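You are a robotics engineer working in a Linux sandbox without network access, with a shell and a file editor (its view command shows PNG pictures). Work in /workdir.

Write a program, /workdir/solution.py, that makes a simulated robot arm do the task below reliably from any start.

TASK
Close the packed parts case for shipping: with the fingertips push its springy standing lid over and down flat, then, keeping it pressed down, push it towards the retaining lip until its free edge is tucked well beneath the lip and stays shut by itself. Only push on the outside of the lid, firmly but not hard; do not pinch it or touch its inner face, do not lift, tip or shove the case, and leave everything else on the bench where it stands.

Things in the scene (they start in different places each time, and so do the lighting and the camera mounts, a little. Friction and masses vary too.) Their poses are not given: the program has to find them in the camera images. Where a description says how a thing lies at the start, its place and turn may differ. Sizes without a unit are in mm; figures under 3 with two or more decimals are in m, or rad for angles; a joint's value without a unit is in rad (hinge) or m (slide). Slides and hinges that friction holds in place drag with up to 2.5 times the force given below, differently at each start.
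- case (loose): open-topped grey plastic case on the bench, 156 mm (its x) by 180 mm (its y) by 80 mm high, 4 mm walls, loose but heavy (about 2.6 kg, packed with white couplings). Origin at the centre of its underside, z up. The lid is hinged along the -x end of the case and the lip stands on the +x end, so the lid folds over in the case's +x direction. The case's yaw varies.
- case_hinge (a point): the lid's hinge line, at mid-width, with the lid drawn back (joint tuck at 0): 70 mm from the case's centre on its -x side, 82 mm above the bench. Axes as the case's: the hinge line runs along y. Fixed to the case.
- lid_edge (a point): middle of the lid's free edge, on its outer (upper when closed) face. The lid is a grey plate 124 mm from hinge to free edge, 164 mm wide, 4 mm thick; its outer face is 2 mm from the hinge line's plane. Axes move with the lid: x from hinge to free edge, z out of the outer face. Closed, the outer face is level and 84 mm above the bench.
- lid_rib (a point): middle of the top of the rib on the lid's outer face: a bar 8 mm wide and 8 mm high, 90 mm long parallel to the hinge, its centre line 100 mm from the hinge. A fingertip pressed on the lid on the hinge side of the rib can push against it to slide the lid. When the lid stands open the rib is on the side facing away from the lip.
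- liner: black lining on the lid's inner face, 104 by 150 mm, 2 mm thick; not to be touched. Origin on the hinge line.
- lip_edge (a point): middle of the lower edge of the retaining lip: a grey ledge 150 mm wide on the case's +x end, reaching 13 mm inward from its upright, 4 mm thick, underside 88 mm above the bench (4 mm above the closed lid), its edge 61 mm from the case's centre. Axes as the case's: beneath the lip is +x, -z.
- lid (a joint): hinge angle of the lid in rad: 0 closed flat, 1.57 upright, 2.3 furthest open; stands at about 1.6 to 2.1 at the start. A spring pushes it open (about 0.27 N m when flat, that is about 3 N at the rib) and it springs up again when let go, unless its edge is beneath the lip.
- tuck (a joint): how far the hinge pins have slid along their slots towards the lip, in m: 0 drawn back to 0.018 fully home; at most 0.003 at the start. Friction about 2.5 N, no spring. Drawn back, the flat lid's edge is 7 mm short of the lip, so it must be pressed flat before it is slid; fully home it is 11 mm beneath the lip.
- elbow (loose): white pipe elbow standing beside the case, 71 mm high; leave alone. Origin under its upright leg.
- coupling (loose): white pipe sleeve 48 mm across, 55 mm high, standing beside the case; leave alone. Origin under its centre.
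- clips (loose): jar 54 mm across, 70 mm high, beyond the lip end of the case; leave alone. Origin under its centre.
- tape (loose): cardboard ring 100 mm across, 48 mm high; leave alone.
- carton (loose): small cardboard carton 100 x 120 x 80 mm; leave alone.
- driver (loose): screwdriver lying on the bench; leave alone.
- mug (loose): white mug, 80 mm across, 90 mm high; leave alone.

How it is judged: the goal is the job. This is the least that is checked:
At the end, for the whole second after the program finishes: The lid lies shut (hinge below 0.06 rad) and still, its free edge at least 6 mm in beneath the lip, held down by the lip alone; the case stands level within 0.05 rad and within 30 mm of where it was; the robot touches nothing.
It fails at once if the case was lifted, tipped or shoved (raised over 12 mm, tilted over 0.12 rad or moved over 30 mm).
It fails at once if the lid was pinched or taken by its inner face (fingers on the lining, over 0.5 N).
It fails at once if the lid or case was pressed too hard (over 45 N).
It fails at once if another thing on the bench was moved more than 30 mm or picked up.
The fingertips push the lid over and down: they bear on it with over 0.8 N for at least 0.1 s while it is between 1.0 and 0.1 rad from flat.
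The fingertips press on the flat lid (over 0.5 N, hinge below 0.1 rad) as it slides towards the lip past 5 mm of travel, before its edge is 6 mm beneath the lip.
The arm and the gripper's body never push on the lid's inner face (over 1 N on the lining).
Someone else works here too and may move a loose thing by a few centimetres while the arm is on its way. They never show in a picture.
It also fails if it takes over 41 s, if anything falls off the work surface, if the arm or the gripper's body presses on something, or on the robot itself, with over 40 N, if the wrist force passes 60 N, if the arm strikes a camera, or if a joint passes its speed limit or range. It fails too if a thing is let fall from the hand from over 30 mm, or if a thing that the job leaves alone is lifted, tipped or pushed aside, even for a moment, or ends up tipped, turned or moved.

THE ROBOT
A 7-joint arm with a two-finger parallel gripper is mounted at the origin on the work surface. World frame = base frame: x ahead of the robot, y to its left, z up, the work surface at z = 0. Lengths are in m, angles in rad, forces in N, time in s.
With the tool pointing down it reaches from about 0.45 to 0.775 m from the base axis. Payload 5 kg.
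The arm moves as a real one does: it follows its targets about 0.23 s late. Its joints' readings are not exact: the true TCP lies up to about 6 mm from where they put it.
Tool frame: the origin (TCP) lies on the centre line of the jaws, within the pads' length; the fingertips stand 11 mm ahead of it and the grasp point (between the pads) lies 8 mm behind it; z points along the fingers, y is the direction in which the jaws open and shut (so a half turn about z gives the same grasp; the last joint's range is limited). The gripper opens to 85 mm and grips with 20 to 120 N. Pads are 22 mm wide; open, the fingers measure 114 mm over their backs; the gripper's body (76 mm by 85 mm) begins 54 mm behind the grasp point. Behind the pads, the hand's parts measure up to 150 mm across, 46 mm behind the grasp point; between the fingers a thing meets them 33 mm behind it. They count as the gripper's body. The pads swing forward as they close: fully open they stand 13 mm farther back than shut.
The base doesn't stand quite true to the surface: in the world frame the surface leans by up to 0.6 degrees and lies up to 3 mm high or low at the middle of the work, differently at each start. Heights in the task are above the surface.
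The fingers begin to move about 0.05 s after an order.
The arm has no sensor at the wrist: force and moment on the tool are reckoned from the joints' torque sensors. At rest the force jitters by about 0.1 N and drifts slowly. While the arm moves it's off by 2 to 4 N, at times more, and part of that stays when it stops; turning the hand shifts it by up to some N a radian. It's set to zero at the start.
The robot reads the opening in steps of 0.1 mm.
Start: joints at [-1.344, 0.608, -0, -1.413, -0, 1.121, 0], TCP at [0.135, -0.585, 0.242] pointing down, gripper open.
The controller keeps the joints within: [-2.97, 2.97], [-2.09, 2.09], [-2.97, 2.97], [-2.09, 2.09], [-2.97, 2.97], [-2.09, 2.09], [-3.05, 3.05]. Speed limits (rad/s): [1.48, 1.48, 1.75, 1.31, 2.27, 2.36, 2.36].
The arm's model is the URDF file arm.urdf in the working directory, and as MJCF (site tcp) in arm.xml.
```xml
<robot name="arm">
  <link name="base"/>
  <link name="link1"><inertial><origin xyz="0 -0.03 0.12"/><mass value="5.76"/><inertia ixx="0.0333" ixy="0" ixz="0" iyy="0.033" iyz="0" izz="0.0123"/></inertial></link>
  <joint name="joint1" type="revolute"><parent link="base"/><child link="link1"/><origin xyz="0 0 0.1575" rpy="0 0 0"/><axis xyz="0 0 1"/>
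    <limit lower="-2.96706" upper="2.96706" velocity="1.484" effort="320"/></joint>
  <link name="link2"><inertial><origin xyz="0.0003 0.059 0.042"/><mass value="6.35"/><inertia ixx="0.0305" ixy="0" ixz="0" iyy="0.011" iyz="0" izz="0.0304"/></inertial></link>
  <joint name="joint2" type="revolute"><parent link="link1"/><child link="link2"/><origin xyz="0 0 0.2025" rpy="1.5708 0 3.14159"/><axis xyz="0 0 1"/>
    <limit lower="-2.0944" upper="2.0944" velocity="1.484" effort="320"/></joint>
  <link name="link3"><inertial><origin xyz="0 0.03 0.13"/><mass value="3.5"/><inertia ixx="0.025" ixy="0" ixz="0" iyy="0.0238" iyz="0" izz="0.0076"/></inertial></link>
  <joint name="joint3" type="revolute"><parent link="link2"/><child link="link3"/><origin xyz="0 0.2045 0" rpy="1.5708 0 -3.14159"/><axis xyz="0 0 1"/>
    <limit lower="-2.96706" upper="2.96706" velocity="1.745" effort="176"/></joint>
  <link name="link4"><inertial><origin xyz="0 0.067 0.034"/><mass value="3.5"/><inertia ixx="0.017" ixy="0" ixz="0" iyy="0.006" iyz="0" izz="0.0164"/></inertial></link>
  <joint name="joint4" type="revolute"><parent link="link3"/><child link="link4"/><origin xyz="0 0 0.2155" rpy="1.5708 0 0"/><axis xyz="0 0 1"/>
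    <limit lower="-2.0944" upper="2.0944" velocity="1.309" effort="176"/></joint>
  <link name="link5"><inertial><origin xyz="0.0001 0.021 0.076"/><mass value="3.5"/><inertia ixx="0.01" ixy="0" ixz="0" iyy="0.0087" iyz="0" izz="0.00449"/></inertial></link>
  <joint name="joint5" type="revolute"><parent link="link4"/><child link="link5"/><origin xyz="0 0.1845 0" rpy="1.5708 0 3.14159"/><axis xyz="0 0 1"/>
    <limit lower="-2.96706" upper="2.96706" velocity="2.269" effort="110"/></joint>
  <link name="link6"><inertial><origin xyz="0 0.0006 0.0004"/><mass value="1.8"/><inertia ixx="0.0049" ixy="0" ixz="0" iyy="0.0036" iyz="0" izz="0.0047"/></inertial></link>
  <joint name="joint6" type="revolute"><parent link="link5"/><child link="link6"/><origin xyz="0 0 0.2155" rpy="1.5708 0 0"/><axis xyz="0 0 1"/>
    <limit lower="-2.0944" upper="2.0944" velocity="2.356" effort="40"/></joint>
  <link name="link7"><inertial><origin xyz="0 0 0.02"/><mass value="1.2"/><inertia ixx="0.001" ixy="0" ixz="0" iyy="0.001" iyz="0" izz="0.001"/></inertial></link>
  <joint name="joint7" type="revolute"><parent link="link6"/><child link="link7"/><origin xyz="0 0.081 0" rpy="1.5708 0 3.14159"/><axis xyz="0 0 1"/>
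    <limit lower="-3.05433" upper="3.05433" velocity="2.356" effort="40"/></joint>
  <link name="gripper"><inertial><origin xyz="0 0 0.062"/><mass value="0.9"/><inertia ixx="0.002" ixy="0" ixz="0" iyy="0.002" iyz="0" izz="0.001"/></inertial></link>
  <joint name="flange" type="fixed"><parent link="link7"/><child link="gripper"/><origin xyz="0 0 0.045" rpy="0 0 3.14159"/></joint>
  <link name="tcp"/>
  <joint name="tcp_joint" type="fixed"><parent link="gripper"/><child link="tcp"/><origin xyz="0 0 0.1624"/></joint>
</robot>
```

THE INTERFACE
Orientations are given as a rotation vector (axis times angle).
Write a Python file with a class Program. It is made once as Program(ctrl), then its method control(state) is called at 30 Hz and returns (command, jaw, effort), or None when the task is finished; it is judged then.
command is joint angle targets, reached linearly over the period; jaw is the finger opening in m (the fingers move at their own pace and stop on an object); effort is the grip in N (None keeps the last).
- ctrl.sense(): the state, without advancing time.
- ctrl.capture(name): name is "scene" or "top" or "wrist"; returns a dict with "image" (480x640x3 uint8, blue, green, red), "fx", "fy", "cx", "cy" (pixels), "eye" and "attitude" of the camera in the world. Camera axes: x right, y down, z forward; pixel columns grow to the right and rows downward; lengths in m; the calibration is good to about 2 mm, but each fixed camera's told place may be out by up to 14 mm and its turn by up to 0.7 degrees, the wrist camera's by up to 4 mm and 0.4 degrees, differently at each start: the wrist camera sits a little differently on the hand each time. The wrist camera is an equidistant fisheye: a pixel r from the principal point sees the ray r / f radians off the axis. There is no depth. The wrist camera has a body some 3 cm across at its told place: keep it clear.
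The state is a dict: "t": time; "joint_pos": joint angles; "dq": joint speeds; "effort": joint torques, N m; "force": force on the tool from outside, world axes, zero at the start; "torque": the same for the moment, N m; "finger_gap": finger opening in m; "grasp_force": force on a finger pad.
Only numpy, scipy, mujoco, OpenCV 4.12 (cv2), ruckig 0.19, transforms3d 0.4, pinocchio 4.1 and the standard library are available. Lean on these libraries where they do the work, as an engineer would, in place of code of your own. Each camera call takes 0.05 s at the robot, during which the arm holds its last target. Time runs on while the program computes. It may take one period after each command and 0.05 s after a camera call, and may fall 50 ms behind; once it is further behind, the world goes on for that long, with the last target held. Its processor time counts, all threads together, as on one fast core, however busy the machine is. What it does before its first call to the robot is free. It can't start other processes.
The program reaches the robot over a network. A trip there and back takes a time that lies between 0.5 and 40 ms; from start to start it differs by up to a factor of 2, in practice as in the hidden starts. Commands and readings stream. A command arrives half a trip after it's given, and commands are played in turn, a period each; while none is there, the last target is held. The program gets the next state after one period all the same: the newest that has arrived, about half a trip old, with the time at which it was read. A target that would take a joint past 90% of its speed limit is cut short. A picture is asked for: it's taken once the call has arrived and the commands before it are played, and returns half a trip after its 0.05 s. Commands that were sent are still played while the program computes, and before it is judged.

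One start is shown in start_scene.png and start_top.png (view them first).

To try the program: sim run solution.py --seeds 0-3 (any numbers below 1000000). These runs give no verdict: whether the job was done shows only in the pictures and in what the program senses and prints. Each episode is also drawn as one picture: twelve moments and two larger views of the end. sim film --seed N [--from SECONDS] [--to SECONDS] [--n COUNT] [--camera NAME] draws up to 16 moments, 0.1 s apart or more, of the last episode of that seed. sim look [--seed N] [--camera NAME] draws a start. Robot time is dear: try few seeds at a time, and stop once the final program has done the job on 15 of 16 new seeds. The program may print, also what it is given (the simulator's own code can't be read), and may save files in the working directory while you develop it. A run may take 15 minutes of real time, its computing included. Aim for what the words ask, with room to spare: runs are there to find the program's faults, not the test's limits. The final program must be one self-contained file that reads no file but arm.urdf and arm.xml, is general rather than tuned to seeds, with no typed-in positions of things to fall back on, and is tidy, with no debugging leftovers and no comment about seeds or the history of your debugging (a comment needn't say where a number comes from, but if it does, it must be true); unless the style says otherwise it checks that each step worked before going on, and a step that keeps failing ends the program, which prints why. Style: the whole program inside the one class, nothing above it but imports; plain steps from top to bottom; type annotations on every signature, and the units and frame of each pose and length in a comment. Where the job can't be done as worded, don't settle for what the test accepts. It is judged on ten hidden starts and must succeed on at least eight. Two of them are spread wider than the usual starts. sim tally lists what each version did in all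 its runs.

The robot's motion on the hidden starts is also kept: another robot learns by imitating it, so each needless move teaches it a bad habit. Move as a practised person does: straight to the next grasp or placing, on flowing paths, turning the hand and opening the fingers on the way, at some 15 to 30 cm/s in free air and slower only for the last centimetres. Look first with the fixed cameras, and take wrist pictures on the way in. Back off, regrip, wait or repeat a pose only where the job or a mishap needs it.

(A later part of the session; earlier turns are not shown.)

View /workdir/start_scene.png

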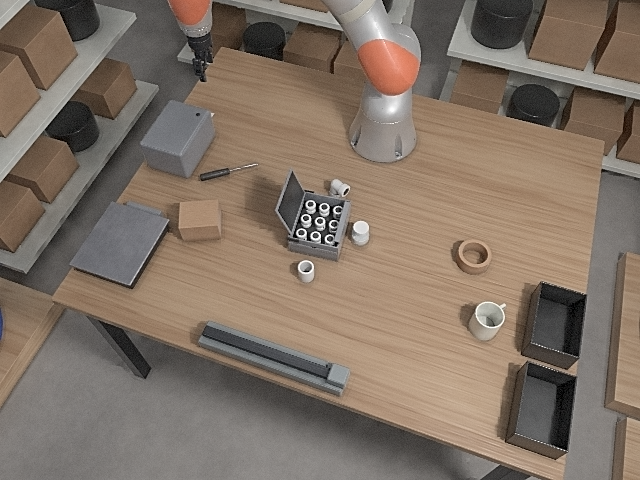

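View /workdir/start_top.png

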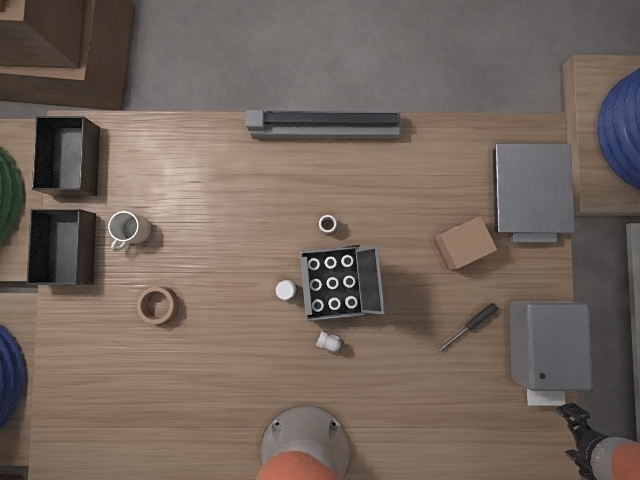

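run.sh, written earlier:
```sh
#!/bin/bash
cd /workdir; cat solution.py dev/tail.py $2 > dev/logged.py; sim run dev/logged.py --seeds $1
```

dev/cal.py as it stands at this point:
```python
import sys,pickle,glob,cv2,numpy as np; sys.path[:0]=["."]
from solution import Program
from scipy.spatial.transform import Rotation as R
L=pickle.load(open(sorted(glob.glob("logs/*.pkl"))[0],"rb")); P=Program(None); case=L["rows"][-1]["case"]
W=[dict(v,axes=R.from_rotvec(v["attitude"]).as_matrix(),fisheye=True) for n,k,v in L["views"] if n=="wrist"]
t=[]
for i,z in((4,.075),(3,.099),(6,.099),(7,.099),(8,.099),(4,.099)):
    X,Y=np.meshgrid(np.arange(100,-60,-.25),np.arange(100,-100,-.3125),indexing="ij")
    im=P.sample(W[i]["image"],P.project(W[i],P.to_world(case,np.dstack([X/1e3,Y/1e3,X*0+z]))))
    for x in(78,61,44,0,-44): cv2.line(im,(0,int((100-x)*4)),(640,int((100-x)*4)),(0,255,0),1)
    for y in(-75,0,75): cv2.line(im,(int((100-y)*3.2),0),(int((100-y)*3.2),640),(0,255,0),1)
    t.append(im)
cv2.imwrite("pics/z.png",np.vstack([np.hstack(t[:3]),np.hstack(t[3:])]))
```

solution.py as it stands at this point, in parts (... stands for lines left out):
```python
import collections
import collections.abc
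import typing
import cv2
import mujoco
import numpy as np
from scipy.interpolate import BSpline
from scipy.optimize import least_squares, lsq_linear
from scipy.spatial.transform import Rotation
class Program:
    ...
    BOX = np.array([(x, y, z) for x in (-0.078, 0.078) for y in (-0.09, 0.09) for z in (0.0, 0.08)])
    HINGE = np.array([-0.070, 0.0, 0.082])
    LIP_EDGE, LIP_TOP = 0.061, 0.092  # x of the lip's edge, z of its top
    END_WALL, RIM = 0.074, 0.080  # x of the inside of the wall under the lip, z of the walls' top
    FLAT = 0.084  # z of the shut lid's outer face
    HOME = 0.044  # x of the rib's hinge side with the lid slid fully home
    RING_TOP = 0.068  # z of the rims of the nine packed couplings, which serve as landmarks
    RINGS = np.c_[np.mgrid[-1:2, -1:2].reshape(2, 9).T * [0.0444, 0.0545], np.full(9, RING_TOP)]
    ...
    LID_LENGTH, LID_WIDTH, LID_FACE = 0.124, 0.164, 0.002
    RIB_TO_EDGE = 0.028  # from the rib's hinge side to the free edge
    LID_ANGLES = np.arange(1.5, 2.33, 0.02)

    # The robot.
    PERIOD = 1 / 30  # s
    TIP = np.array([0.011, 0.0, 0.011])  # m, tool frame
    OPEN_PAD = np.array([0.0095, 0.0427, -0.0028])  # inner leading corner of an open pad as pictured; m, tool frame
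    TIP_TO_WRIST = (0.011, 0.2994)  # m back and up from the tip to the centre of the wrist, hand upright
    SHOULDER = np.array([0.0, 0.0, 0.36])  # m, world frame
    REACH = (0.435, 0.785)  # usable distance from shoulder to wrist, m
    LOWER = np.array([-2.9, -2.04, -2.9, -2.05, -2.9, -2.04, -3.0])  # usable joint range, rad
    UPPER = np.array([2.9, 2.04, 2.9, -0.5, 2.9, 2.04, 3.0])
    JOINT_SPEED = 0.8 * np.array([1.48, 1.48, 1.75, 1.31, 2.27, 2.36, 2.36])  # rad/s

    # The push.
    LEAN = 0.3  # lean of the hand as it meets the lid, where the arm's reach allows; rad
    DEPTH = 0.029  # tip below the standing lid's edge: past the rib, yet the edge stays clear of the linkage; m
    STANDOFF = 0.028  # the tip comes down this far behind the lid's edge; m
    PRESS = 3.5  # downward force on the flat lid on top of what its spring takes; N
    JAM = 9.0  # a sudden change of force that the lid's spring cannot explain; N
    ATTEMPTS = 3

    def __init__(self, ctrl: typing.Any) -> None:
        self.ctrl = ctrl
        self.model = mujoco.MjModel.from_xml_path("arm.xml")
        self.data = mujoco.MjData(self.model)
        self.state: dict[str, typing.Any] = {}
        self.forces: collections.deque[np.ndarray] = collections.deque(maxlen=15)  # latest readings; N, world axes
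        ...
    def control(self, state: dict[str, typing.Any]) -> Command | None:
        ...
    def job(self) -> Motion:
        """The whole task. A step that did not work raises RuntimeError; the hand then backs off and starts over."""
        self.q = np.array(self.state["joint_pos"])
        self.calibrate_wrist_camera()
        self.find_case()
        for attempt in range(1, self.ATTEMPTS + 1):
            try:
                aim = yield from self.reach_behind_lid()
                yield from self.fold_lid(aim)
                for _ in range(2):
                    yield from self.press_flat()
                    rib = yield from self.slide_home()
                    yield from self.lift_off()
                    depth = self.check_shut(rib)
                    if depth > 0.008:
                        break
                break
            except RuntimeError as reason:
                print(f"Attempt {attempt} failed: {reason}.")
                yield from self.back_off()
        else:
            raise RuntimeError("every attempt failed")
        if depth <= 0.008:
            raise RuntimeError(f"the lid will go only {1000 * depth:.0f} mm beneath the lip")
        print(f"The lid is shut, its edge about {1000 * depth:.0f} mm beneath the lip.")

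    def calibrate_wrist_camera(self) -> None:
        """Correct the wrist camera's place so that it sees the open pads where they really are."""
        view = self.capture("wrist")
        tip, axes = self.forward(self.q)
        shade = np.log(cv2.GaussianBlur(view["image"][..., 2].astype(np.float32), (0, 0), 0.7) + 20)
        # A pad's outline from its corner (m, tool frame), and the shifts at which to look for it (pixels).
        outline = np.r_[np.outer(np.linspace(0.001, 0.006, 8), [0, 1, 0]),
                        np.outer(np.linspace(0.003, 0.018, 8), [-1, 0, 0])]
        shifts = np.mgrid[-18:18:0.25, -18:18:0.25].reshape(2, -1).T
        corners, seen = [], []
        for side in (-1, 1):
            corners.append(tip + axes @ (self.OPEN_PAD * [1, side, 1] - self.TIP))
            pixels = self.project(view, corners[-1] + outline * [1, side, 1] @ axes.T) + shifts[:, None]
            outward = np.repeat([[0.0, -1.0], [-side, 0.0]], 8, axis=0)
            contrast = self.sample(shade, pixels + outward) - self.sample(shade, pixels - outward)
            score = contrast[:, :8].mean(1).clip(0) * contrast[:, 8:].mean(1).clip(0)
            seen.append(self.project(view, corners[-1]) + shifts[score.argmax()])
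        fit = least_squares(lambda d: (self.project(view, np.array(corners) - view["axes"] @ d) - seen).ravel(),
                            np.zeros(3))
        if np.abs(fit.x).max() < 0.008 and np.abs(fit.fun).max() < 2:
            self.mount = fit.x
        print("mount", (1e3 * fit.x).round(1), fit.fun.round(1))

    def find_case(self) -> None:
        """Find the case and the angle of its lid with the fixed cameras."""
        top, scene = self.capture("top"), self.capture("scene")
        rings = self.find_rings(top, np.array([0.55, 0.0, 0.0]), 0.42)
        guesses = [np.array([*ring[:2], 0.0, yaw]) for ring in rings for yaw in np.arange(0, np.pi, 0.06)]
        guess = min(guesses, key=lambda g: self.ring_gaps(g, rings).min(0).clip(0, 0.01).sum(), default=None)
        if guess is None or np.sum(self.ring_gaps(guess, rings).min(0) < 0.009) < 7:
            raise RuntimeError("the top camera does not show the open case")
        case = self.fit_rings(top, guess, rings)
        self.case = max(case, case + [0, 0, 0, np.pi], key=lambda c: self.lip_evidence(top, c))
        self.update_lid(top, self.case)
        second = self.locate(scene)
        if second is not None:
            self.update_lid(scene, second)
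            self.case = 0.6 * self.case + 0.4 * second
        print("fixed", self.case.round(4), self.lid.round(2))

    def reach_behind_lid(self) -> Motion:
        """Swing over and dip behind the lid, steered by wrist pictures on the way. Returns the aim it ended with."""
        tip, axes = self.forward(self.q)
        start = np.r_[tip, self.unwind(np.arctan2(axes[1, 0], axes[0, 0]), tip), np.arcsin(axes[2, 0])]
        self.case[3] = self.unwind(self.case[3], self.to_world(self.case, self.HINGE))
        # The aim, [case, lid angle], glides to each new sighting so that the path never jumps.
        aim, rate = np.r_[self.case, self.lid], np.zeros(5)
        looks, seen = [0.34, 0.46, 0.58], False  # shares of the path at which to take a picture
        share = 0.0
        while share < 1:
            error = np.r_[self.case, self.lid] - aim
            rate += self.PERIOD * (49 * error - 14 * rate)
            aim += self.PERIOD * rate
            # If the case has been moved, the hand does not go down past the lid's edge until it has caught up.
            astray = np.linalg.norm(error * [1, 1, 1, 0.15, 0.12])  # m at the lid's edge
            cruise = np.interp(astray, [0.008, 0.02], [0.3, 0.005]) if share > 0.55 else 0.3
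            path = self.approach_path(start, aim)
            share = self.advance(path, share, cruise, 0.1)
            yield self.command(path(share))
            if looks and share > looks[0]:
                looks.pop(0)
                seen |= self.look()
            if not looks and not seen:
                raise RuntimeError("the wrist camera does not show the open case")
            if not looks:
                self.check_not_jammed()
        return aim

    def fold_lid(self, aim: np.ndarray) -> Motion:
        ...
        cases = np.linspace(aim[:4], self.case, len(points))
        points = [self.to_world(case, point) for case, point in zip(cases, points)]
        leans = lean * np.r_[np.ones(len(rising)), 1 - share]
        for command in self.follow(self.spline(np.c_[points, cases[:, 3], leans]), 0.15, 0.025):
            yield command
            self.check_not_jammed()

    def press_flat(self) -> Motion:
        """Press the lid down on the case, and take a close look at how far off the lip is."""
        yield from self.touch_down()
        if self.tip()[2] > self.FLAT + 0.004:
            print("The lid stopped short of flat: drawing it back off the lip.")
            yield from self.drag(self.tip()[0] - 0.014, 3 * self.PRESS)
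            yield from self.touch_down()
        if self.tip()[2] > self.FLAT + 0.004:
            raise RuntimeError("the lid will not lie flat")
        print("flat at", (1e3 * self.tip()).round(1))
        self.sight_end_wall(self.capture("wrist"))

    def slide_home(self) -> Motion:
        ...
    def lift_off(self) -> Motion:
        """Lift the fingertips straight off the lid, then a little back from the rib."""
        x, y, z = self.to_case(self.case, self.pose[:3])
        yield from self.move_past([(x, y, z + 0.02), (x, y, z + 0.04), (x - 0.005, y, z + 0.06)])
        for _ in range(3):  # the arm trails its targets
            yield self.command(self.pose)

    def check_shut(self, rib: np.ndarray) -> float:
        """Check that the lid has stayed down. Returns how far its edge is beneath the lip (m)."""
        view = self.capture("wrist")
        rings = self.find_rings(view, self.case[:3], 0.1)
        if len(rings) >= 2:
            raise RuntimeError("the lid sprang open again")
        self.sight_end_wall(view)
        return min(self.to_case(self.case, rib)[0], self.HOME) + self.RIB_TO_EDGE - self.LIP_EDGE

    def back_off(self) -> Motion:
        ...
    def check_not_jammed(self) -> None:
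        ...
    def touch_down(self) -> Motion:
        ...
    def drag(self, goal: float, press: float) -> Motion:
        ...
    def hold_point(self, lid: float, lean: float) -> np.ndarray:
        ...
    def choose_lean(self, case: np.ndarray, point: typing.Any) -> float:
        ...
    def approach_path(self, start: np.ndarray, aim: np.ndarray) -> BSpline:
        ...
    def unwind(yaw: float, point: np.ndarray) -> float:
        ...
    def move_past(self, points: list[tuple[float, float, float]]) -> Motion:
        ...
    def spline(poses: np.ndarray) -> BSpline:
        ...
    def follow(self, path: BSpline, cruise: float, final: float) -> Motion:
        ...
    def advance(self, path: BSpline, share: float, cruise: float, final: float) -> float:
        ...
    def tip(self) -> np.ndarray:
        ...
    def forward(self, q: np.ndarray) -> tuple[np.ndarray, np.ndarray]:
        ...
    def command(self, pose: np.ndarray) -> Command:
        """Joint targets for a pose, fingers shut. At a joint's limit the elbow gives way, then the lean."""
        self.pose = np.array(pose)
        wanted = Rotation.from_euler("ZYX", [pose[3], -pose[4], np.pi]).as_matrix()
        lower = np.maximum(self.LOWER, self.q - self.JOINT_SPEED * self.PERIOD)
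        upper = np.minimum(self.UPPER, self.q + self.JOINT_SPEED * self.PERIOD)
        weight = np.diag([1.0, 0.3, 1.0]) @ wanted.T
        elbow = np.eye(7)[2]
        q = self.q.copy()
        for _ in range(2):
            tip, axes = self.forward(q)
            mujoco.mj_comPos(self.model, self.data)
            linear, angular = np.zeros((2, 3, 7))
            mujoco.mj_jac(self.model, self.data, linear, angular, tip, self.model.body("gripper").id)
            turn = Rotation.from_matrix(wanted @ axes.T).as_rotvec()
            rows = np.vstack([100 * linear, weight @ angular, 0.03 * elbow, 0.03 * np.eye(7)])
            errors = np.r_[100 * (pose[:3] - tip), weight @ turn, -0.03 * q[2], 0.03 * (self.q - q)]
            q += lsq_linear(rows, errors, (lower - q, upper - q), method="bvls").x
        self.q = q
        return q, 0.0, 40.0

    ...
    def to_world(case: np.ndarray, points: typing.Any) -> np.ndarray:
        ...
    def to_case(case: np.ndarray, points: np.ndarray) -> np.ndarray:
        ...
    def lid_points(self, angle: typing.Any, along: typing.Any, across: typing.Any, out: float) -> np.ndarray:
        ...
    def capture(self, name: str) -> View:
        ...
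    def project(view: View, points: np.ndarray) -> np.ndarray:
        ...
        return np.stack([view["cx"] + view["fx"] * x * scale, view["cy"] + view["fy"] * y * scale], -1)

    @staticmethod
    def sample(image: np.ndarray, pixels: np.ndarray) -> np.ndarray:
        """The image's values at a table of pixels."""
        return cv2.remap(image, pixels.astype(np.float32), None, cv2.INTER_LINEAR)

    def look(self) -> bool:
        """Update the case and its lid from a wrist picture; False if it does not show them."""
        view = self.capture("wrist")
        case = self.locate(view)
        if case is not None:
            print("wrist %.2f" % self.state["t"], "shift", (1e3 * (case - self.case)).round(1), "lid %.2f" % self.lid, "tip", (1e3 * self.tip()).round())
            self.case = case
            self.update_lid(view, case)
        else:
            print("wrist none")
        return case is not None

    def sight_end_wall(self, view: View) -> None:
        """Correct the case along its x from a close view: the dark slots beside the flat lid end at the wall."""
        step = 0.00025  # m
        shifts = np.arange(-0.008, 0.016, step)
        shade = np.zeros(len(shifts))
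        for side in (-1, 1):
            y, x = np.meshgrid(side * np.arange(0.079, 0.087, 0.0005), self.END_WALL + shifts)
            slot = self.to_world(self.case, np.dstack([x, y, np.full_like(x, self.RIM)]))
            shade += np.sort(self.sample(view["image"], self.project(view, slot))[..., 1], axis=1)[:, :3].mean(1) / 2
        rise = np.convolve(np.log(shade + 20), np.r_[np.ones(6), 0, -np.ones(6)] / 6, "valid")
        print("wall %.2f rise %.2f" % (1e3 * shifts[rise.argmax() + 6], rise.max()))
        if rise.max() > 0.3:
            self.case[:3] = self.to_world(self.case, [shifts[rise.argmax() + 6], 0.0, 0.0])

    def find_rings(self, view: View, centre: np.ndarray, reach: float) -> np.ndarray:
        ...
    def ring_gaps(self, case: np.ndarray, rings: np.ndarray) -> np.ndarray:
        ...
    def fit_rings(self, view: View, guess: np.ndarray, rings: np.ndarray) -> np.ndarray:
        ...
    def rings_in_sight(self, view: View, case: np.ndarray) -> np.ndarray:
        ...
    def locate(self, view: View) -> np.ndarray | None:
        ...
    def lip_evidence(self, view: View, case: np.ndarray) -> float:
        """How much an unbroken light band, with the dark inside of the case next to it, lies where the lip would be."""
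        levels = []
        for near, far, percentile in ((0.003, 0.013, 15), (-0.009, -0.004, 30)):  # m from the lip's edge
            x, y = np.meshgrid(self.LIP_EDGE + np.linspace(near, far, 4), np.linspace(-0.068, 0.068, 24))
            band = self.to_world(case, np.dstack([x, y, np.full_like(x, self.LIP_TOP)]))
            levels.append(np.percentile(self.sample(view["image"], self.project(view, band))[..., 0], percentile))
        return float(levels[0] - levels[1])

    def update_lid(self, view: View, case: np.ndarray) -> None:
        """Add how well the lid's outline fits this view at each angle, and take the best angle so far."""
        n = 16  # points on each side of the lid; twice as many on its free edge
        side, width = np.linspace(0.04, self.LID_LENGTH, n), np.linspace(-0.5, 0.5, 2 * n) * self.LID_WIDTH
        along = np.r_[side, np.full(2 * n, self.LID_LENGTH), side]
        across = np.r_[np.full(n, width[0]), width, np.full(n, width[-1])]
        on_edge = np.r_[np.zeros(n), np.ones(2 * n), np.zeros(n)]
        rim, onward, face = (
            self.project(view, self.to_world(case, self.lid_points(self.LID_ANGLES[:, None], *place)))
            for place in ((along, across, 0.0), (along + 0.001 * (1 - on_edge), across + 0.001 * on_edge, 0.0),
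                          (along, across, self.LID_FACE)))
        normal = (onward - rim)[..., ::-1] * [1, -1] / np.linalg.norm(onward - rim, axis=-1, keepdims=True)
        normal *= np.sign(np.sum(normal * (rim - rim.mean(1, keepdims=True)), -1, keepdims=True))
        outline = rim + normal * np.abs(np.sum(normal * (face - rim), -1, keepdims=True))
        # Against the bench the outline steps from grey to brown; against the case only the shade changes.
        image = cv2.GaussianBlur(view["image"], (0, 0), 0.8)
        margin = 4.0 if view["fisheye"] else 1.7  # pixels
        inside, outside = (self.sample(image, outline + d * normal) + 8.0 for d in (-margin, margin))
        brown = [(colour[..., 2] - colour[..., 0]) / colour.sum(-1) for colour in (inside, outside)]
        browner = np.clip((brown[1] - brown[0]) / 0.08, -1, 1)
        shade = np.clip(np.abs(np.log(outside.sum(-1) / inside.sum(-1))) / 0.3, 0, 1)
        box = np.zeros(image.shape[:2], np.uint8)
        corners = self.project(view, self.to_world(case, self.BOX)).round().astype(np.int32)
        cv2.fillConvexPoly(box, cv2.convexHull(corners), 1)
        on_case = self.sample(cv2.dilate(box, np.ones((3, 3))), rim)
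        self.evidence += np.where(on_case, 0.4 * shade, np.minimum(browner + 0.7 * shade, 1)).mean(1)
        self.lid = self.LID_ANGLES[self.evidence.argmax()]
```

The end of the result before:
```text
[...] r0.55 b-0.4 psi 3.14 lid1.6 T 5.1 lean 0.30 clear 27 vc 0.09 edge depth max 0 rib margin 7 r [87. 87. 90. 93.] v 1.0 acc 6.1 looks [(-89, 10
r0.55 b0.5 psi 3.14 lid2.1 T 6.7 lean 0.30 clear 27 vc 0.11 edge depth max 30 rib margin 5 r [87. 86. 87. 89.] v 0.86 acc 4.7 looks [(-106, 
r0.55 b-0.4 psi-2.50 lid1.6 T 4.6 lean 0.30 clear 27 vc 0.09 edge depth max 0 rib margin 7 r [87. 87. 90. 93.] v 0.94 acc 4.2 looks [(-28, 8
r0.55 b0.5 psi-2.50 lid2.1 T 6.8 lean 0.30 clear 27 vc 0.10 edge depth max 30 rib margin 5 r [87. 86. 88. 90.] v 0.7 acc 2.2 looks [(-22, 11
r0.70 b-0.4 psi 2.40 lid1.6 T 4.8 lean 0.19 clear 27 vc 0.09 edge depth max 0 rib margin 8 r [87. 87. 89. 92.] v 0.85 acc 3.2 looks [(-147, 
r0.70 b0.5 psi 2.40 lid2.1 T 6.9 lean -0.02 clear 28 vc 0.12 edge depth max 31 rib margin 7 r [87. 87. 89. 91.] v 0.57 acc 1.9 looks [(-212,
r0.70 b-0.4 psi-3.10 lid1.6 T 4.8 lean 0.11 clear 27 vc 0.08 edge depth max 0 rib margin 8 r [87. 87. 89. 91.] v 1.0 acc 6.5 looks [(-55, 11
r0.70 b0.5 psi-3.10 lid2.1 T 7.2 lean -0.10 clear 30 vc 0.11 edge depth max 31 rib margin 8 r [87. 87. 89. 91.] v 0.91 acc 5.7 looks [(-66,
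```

```bash
cd /workdir; cat > dev/batch.sh <<'E'
#!/bin/bash
cd /workdir; dev/run.sh $1 $2 | tee dev/out.txt | grep -v drawn; python3 dev/ends.py $(grep -o 'logs/[0-9]*.pkl' dev/out.txt) > /dev/null
E
chmod +x dev/batch.sh; dev/batch.sh 108,130,137,117,124,1
```

View /workdir/pics/z.png

```text
seed 108: ran (9.43 s)
  peaks (forces smoothed over 0.04 s; joint_speed as a share of its limit): {'wrist_N': 11.93, 'joint_speed': 0.41}
  printed:
    mount [ 0.6 -1.3 -2.6] [-0.   0.3 -0.  -0.3]
    fixed [ 0.4949 -0.0403  0.      0.4026] 1.78
    wrist 2.24 shift [11.9  1.3  4.6  8. ] lid 1.78 tip [-178. -113.  306.]
    wrist 2.67 shift [ 0.9  1.3  1.1 -1.1] lid 1.76 tip [-147.  -30.  293.]
    wrist 3.03 shift [ 0.6  0.9 -0.4 -0.1] lid 1.76 tip [-131.   -6.  265.]
    flat at [16.6 -0.1 82.4]
    wall 1.25 rise 0.84
    home at [43.1 -0.  82.7]
    wall -0.25 rise 1.03
    The lid is shut, its edge about 10 mm beneath the lip.
    log /workdir/logs/216562356.pkl
seed 130: ran (10.06 s)
  peaks (forces smoothed over 0.04 s; joint_speed as a share of its limit): {'wrist_N': 11.36, 'joint_speed': 0.59}
  printed:
    mount [-3.1 -0.9 -0.8] [ 0.  -0.4  0.   0.4]
    fixed [ 0.6088 -0.1225  0.      3.7722] 1.78
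    wrist 2.91 shift [10.6 -3.2  5.6  7.3] lid 1.78 tip [ 19.  83. 307.]
    wrist 3.38 shift [ 1.5  1.3 -1.4 -0.3] lid 1.78 tip [-76.  24. 291.]
    wrist 3.77 shift [ 0.5  0.5  0.9 -2.2] lid 1.78 tip [-116.    4.  265.]
    flat at [16.3  0.2 83.3]
    wall 0.00 rise 1.25
    home at [43.1  0.2 83.3]
    wall 0.25 rise 1.18
    The lid is shut, its edge about 10 mm beneath the lip.
    log /workdir/logs/216563150.pkl
seed 137: ran (9.64 s)
  peaks (forces smoothed over 0.04 s; joint_speed as a share of its limit): {'wrist_N': 13.25, 'joint_speed': 0.77}
  printed:
    mount [-1.1  4.6  0.9] [-0.   0.1 -0.  -0.1]
    fixed [ 0.5078 -0.2062  0.      2.5278] 1.68
    wrist 2.60 shift [17.  -7.4  1.8  4.2] lid 1.68 tip [-105.  132.  307.]
    wrist 3.02 shift [ 0.8  0.7  0.3 -1.2] lid 1.68 tip [-100.   43.  295.]
    wrist 3.39 shift [ 0.4  0.3  0.1 -1.5] lid 1.68 tip [-110.    9.  268.]
    flat at [16.3 -0.1 83.3]
    wall 0.00 rise 1.14
    home at [43.  -0.1 83.2]
    wall 0.00 rise 1.37
    The lid is shut, its edge about 10 mm beneath the lip.
    log /workdir/logs/216562492.pkl
seed 117: ran (10.47 s)
  peaks (forces smoothed over 0.04 s; joint_speed as a share of its limit): {'wrist_N': 12.82, 'joint_speed': 0.62}
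  printed:
    mount [ 0.1  3.4 -2.5] [-0.   0.1 -0.  -0.1]
    fixed [0.4792 0.0363 0.     3.5818] 1.96
    wrist 3.12 shift [15.1 -9.   4.6  7.3] lid 1.96 tip [-55. 144. 307.]
    wrist 3.58 shift [ 0.4  1.7 -1.  -1.4] lid 1.96 tip [-111.   41.  291.]
    wrist 4.01 shift [ 0.4  0.8  0.3 -0.6] lid 1.96 tip [-141.    6.  260.]
    flat at [16.3  0.  83. ]
    wall 0.00 rise 1.15
    home at [43.   0.2 83. ]
    wall 0.25 rise 1.52
    The lid is shut, its edge about 10 mm beneath the lip.
    log /workdir/logs/216563192.pkl
seed 124: ran (11.73 s)
  peaks (forces smoothed over 0.04 s; joint_speed as a share of its limit): {'wrist_N': 11.07, 'joint_speed': 0.35}
  printed:
    mount [ 0.1 -1.2 -2. ] [ 0.  -0.7  0.   0.6]
    fixed [0.651  0.2112 0.     4.7984] 2.08
    wrist 3.94 shift [-14.5 -10.5   2.5  12.2] lid 2.08 tip [ 62.   2. 306.]
    wrist 4.50 shift [0.6 2.8 1.  0.4] lid 2.08 tip [-91.  11. 290.]
    wrist 4.96 shift [-0.2  1.4  0.5  0.3] lid 2.08 tip [-150.    1.  253.]
    flat at [16.5  0.2 81.4]
    wall 0.25 rise 1.29
    home at [43.   0.2 81.4]
    wall 0.50 rise 1.31
    The lid is shut, its edge about 10 mm beneath the lip.
    log /workdir/logs/216574189.pkl
seed 1: ran (9.8 s)
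  peaks (forces smoothed over 0.04 s; joint_speed as a share of its limit): {'wrist_N': 12.0, 'joint_speed': 0.4}
  printed:
    mount [ 2.7 -1.   0.3] [ 0.  -0.3  0.   0.3]
    fixed [0.652  0.027  0.     0.7908] 2.02
    wrist 2.51 shift [  0.6 -14.8  -0.1   6.6] lid 2.02 tip [-277.  -66.  306.]
    wrist 2.93 shift [0.7 0.1 2.3 0.4] lid 2.02 tip [-186.  -14.  294.]
    wrist 3.33 shift [ 0.3  0.9 -0.5 -0. ] lid 2.04 tip [-159.   -1.  259.]
    flat at [16.5 -0.2 83.5]
    wall 3.50 rise 1.15
    home at [43.1 -0.2 83.6]
    wall 0.00 rise 1.15
    The lid is shut, its edge about 10 mm beneath the lip.
    log /workdir/logs/216572653.pkl
6 run
```

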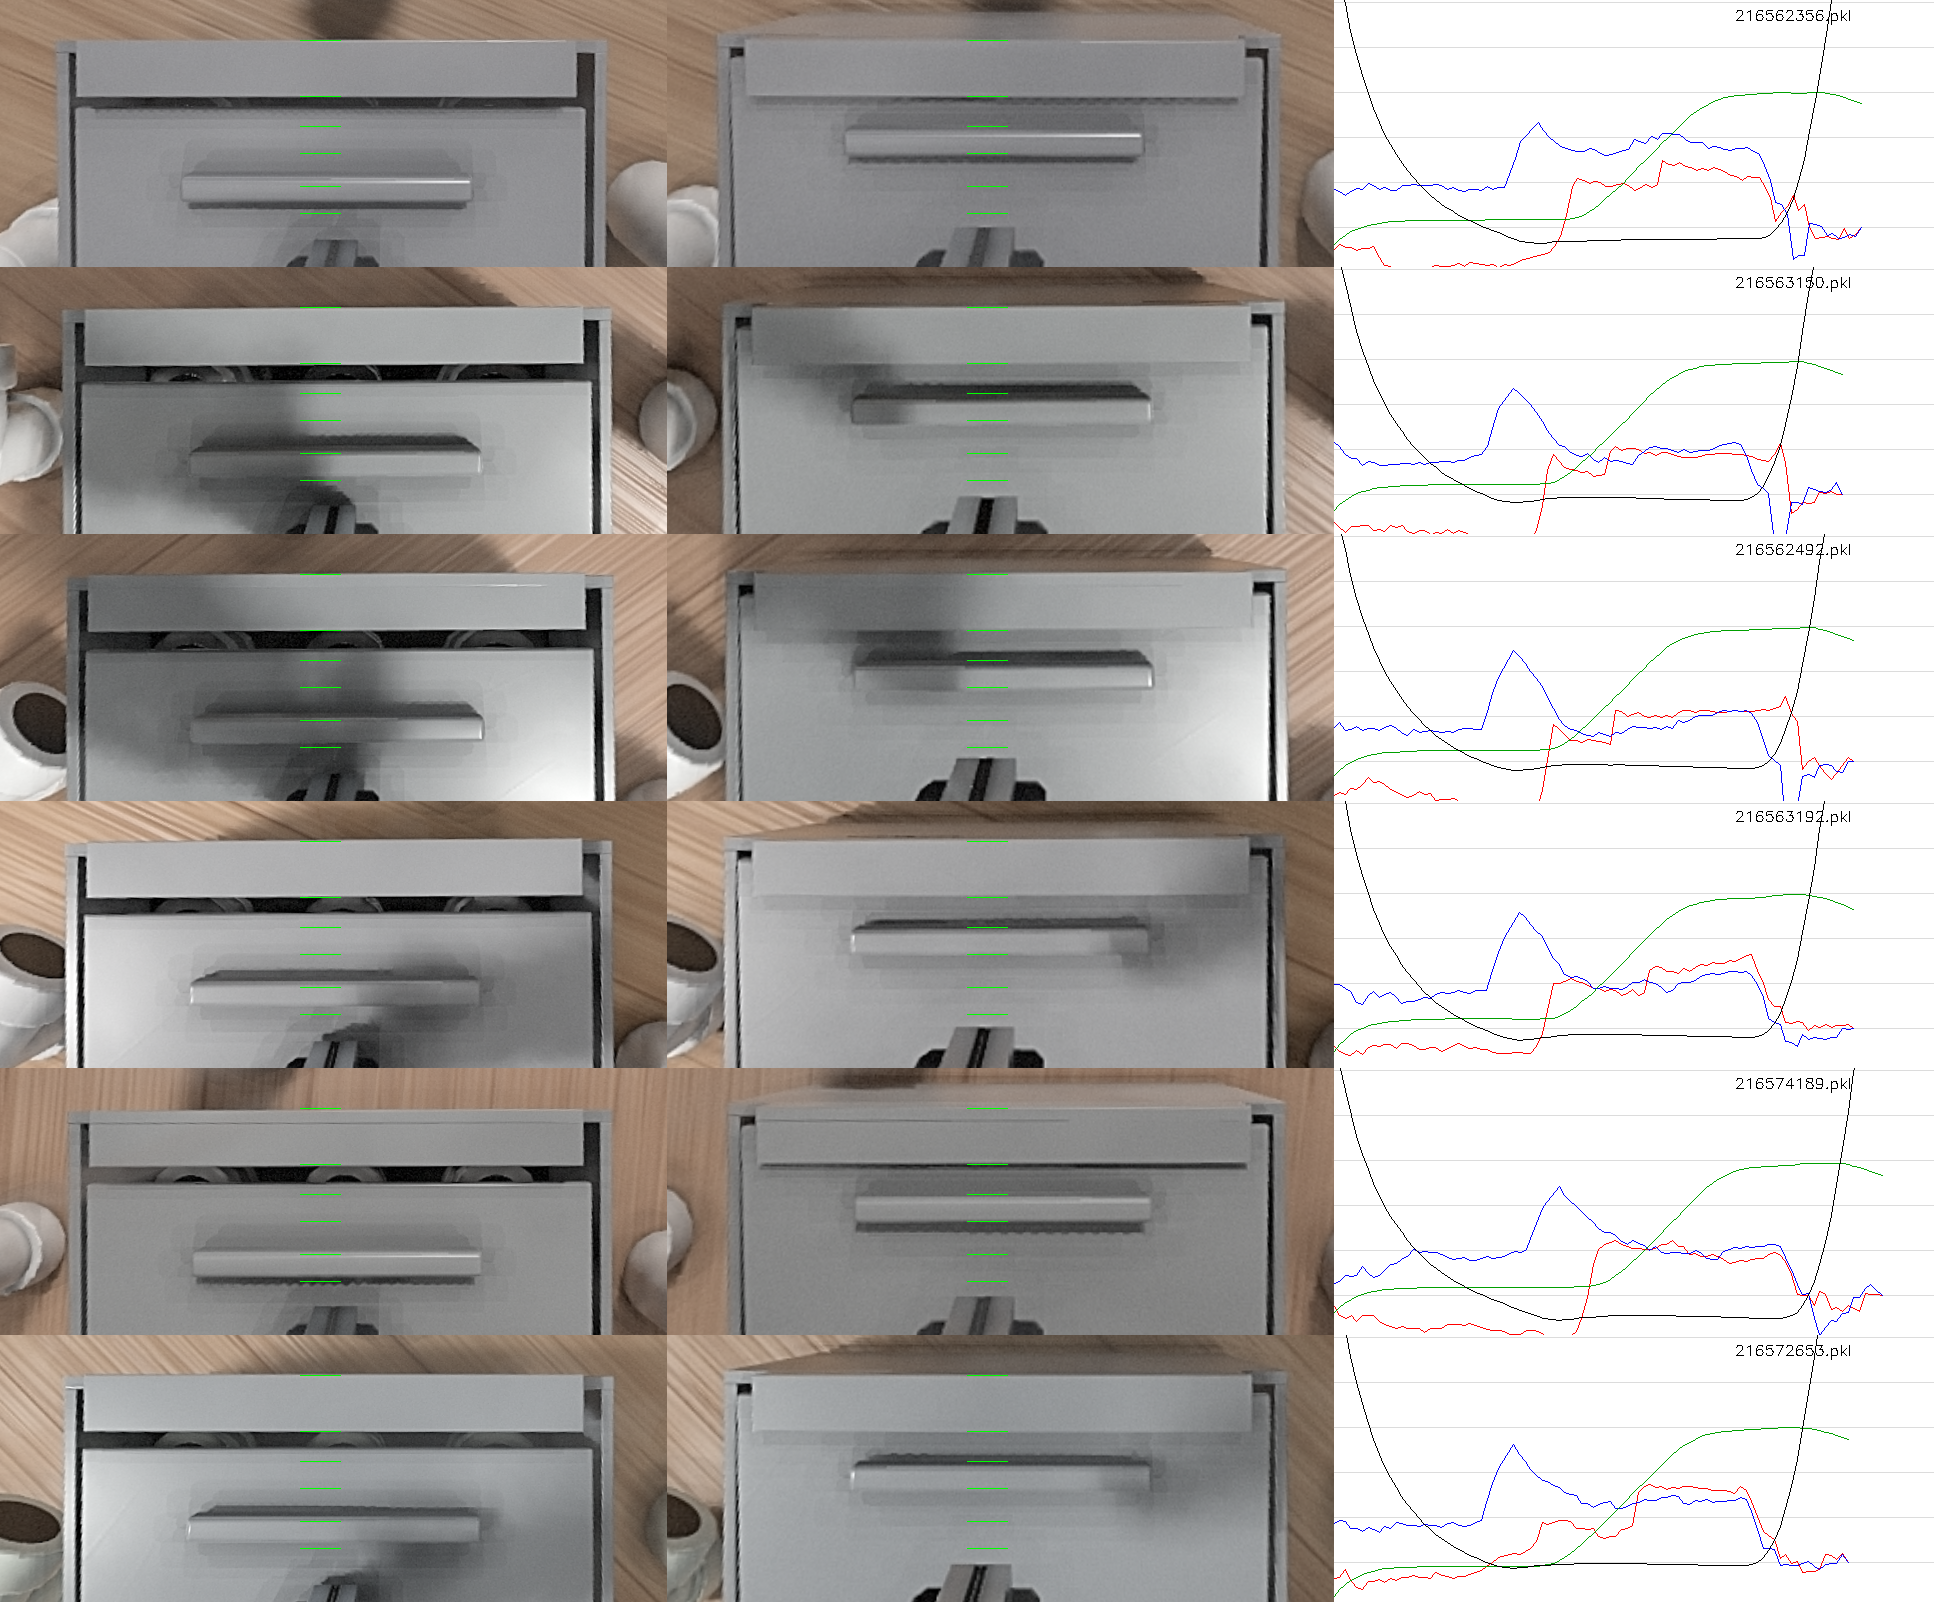

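```bash
cd /workdir; cp solution.py dev/v2.py; cat > dev/edit2.py <<'E'
s=open("solution.py").read()
def between(a,b,new):
    global s
    i=s.index(a); j=s.index(b,i); s=s[:i]+new+s[j:]
def rep(a,b):
    global s
    assert s.count(a)==1,a; s=s.replace(a,b)
rep("0.0427, -0.0028","0.0427, -0.002")
rep("    ATTEMPTS = 3\n","    WELL_TUCKED = 0.008  # least depth of the lid's edge beneath the lip that will do; m\n    ATTEMPTS = 3\n")
between("                for _ in range(2):\n                    yield from self.press_flat()","    def calibrate_wrist",'''                depth = yield from self.tuck_lid()
                if depth < self.WELL_TUCKED:
                    print("The lid is not far enough beneath the lip: pushing once more.")
                    depth = yield from self.tuck_lid()
                break
            except RuntimeError as reason:
                print(f"Attempt {attempt} failed: {reason}.")
                yield from self.back_off()
        else:
            raise RuntimeError("every attempt failed")
        if depth < self.WELL_TUCKED:
            raise RuntimeError(f"the lid will go only {1000 * depth:.0f} mm beneath the lip")
        print(f"The lid is shut, its edge about {1000 * depth:.0f} mm beneath the lip.")

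''')
rep("    def press_flat(self)",'''    def tuck_lid(self) -> Motion:
        """Press, slide, let go and look. Returns how far the lid's edge is beneath the lip (m)."""
        yield from self.press_flat()
        rib = yield from self.slide_home()
        yield from self.lift_off()
        return self.check_shut(rib)

    def press_flat(self)''')
between("        self.case = max(case, case + [0, 0, 0, np.pi]","        print(\"fixed\"",'''        # The rims look the same from either end; the lip and the lid tell which is which.
        self.case = max(case, case + [0, 0, 0, np.pi],
                        key=lambda c: self.lip_evidence(top, c) + self.lid_evidence(top, c).max())
        self.update_lid(top, self.case)
        second = self.locate(scene)
        if second is not None:
            self.update_lid(scene, second)
            self.case = 0.6 * self.case + 0.4 * second
''')
rep("[0.34, 0.46, 0.58]","[0.37, 0.57, 0.76]")
rep('''            if not looks and not seen:
                raise RuntimeError("the wrist camera does not show the open case")
            if not looks:
                self.check_not_jammed()
''','''            if share > 0.57:
                if not seen:
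                    raise RuntimeError("the wrist camera does not show the open case")
                self.check_not_jammed()
''')
rep("[(x, y, z + 0.02), (x, y, z + 0.04), (x - 0.005, y, z + 0.06)]","[(x - 0.001, y, z + 0.02), (x - 0.003, y, z + 0.04), (x - 0.005, y, z + 0.06)]")
rep("Lift the fingertips straight off the lid, then a little back from the rib.","Lift the fingertips off the lid, easing back from the rib as they go.")
rep('''        if len(rings) >= 2:
''','''        if np.sum(self.ring_gaps(self.case, rings) < 0.012) >= 2:
''')
rep('''        if rise.max() > 0.3:
            self.case[:3] = ''','''        if rise.max() < 0.3:
            raise RuntimeError("the lip end of the case is not where it was")
        self.case[:3] = ''')
between("    def look(self)","    def sight_end_wall",'''    def look(self) -> bool:
        """Update the case and its lid from a wrist picture; False if it does not show them both."""
        view = self.capture("wrist")
        case = self.locate(view)
        if case is None:
            print("wrist none")
            return False
        print("wrist %.2f" % self.state["t"], "shift", (1e3 * (case - self.case)).round(1), "lid %.2f" % self.lid, "tip", (1e3 * self.tip()).round())
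        self.case = case
        return self.update_lid(view, case) > 0.4

''')
rep("return float(levels[0] - levels[1])","return float(levels[0] - levels[1]) / 100")
rep('''    def update_lid(self, view: View, case: np.ndarray) -> None:
        """Add how well the lid's outline fits this view at each angle, and take the best angle so far."""
''','''    def update_lid(self, view: View, case: np.ndarray) -> float:
        """Take the lid angle that best fits all views so far. Returns the best fit in this view."""
        evidence = self.lid_evidence(view, case)
        self.evidence += evidence
        self.lid = self.LID_ANGLES[self.evidence.argmax()]
        return float(evidence.max())

    def lid_evidence(self, view: View, case: np.ndarray) -> np.ndarray:
        """How well the lid's outline fits a view at each of LID_ANGLES; 1 at best."""
''')
rep('''        self.evidence += np.where(on_case, 0.4 * shade, np.minimum(browner + 0.7 * shade, 1)).mean(1)
        self.lid = self.LID_ANGLES[self.evidence.argmax()]
''','''        return np.where(on_case, 0.4 * shade, np.minimum(browner + 0.7 * shade, 1)).mean(1)
''')
open("solution.py","w").write(s)
E
python3 dev/edit2.py; cat > dev/f4.py <<'E'
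import sys,pickle,glob,cv2,numpy as np,io,contextlib; sys.path[:0]=["."]
from solution import Program
rng=np.random.default_rng(0)
for f in sorted(glob.glob("logs/*.pkl"))[1:]:
    L=pickle.load(open(f,"rb")); R=L["rows"]
    class C:
        def capture(s,n): return s.v
    c=C(); P=Program(c); P.q=R[0]["joint_pos"]; c.v=L["views"][0][2]
    with contextlib.redirect_stdout(io.StringIO()): P.calibrate_wrist_camera()
    o=[]
    for n,k,v in L["views"][3:]:
        if R[k]["step"]!="reach_behind_lid": continue
        c.v=v; v=P.capture("wrist"); case=R[k]["case"]; P.lid=R[-1]["lid"]; e=P.lid_evidence(v,case); bad=0
        for _ in range(12):
            a=rng.uniform(0,7); P.case=case+[.07*np.cos(a),.07*np.sin(a),rng.uniform(-.008,.008),rng.uniform(-.3,.3)]
            g=P.locate(v); bad+= g is None or np.abs(g-case).max()>.004
        P.case=case
        o.append("n%d %.2f@%.2f flip %.2f bad %d"%(len(P.find_rings(v,case[:3],.1)),e.max(),P.LID_ANGLES[e.argmax()],P.lid_evidence(v,case+[0,0,0,np.pi]).max(),bad))
    print(" | ".join(o), "cpu %.0f"%(1e3*max(r["cpu"] for r in R[1:])))
E
python3 dev/f4.py
```

```text
n6 0.62@1.74 flip 0.07 bad 1 | n9 0.64@1.74 flip 0.06 bad 0 | n9 0.70@1.76 flip 0.07 bad 0 cpu 30
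n8 0.57@1.94 flip 0.00 bad 0 | n9 0.95@1.96 flip 0.05 bad 0 | n9 0.95@1.96 flip 0.06 bad 0 cpu 22
n9 0.45@2.02 flip 0.05 bad 0 | n9 0.95@2.06 flip 0.07 bad 0 | n9 0.97@2.06 flip 0.06 bad 0 cpu 31
n9 0.98@1.70 flip 0.15 bad 0 | n9 0.97@1.70 flip 0.00 bad 0 | n6 0.98@1.70 flip 0.00 bad 0 cpu 34
n9 0.48@1.76 flip 0.06 bad 0 | n9 0.87@1.78 flip 0.06 bad 0 | n9 0.93@1.78 flip 0.00 bad 0 cpu 22
n9 0.73@1.68 flip 0.16 bad 0 | n9 0.75@1.68 flip 0.17 bad 0 | n9 0.76@1.64 flip 0.06 bad 0 cpu 21
n9 0.43@1.70 flip 0.44 bad 0 | n9 0.90@1.78 flip 0.16 bad 0 | n9 0.87@1.78 flip 0.10 bad 0 cpu 22
n9 0.77@1.96 flip 0.17 bad 0 | n9 0.98@1.96 flip 0.18 bad 0 | n9 0.96@1.96 flip 0.05 bad 0 cpu 21
n9 0.50@2.02 flip 0.06 bad 0 | n9 0.94@2.04 flip 0.07 bad 0 | n9 0.96@2.04 flip 0.06 bad 0 cpu 31
n5 0.43@1.88 flip 0.16 bad 0 | n9 0.88@2.08 flip 0.15 bad 0 | n9 0.96@2.08 flip 0.07 bad 0 cpu 18
```

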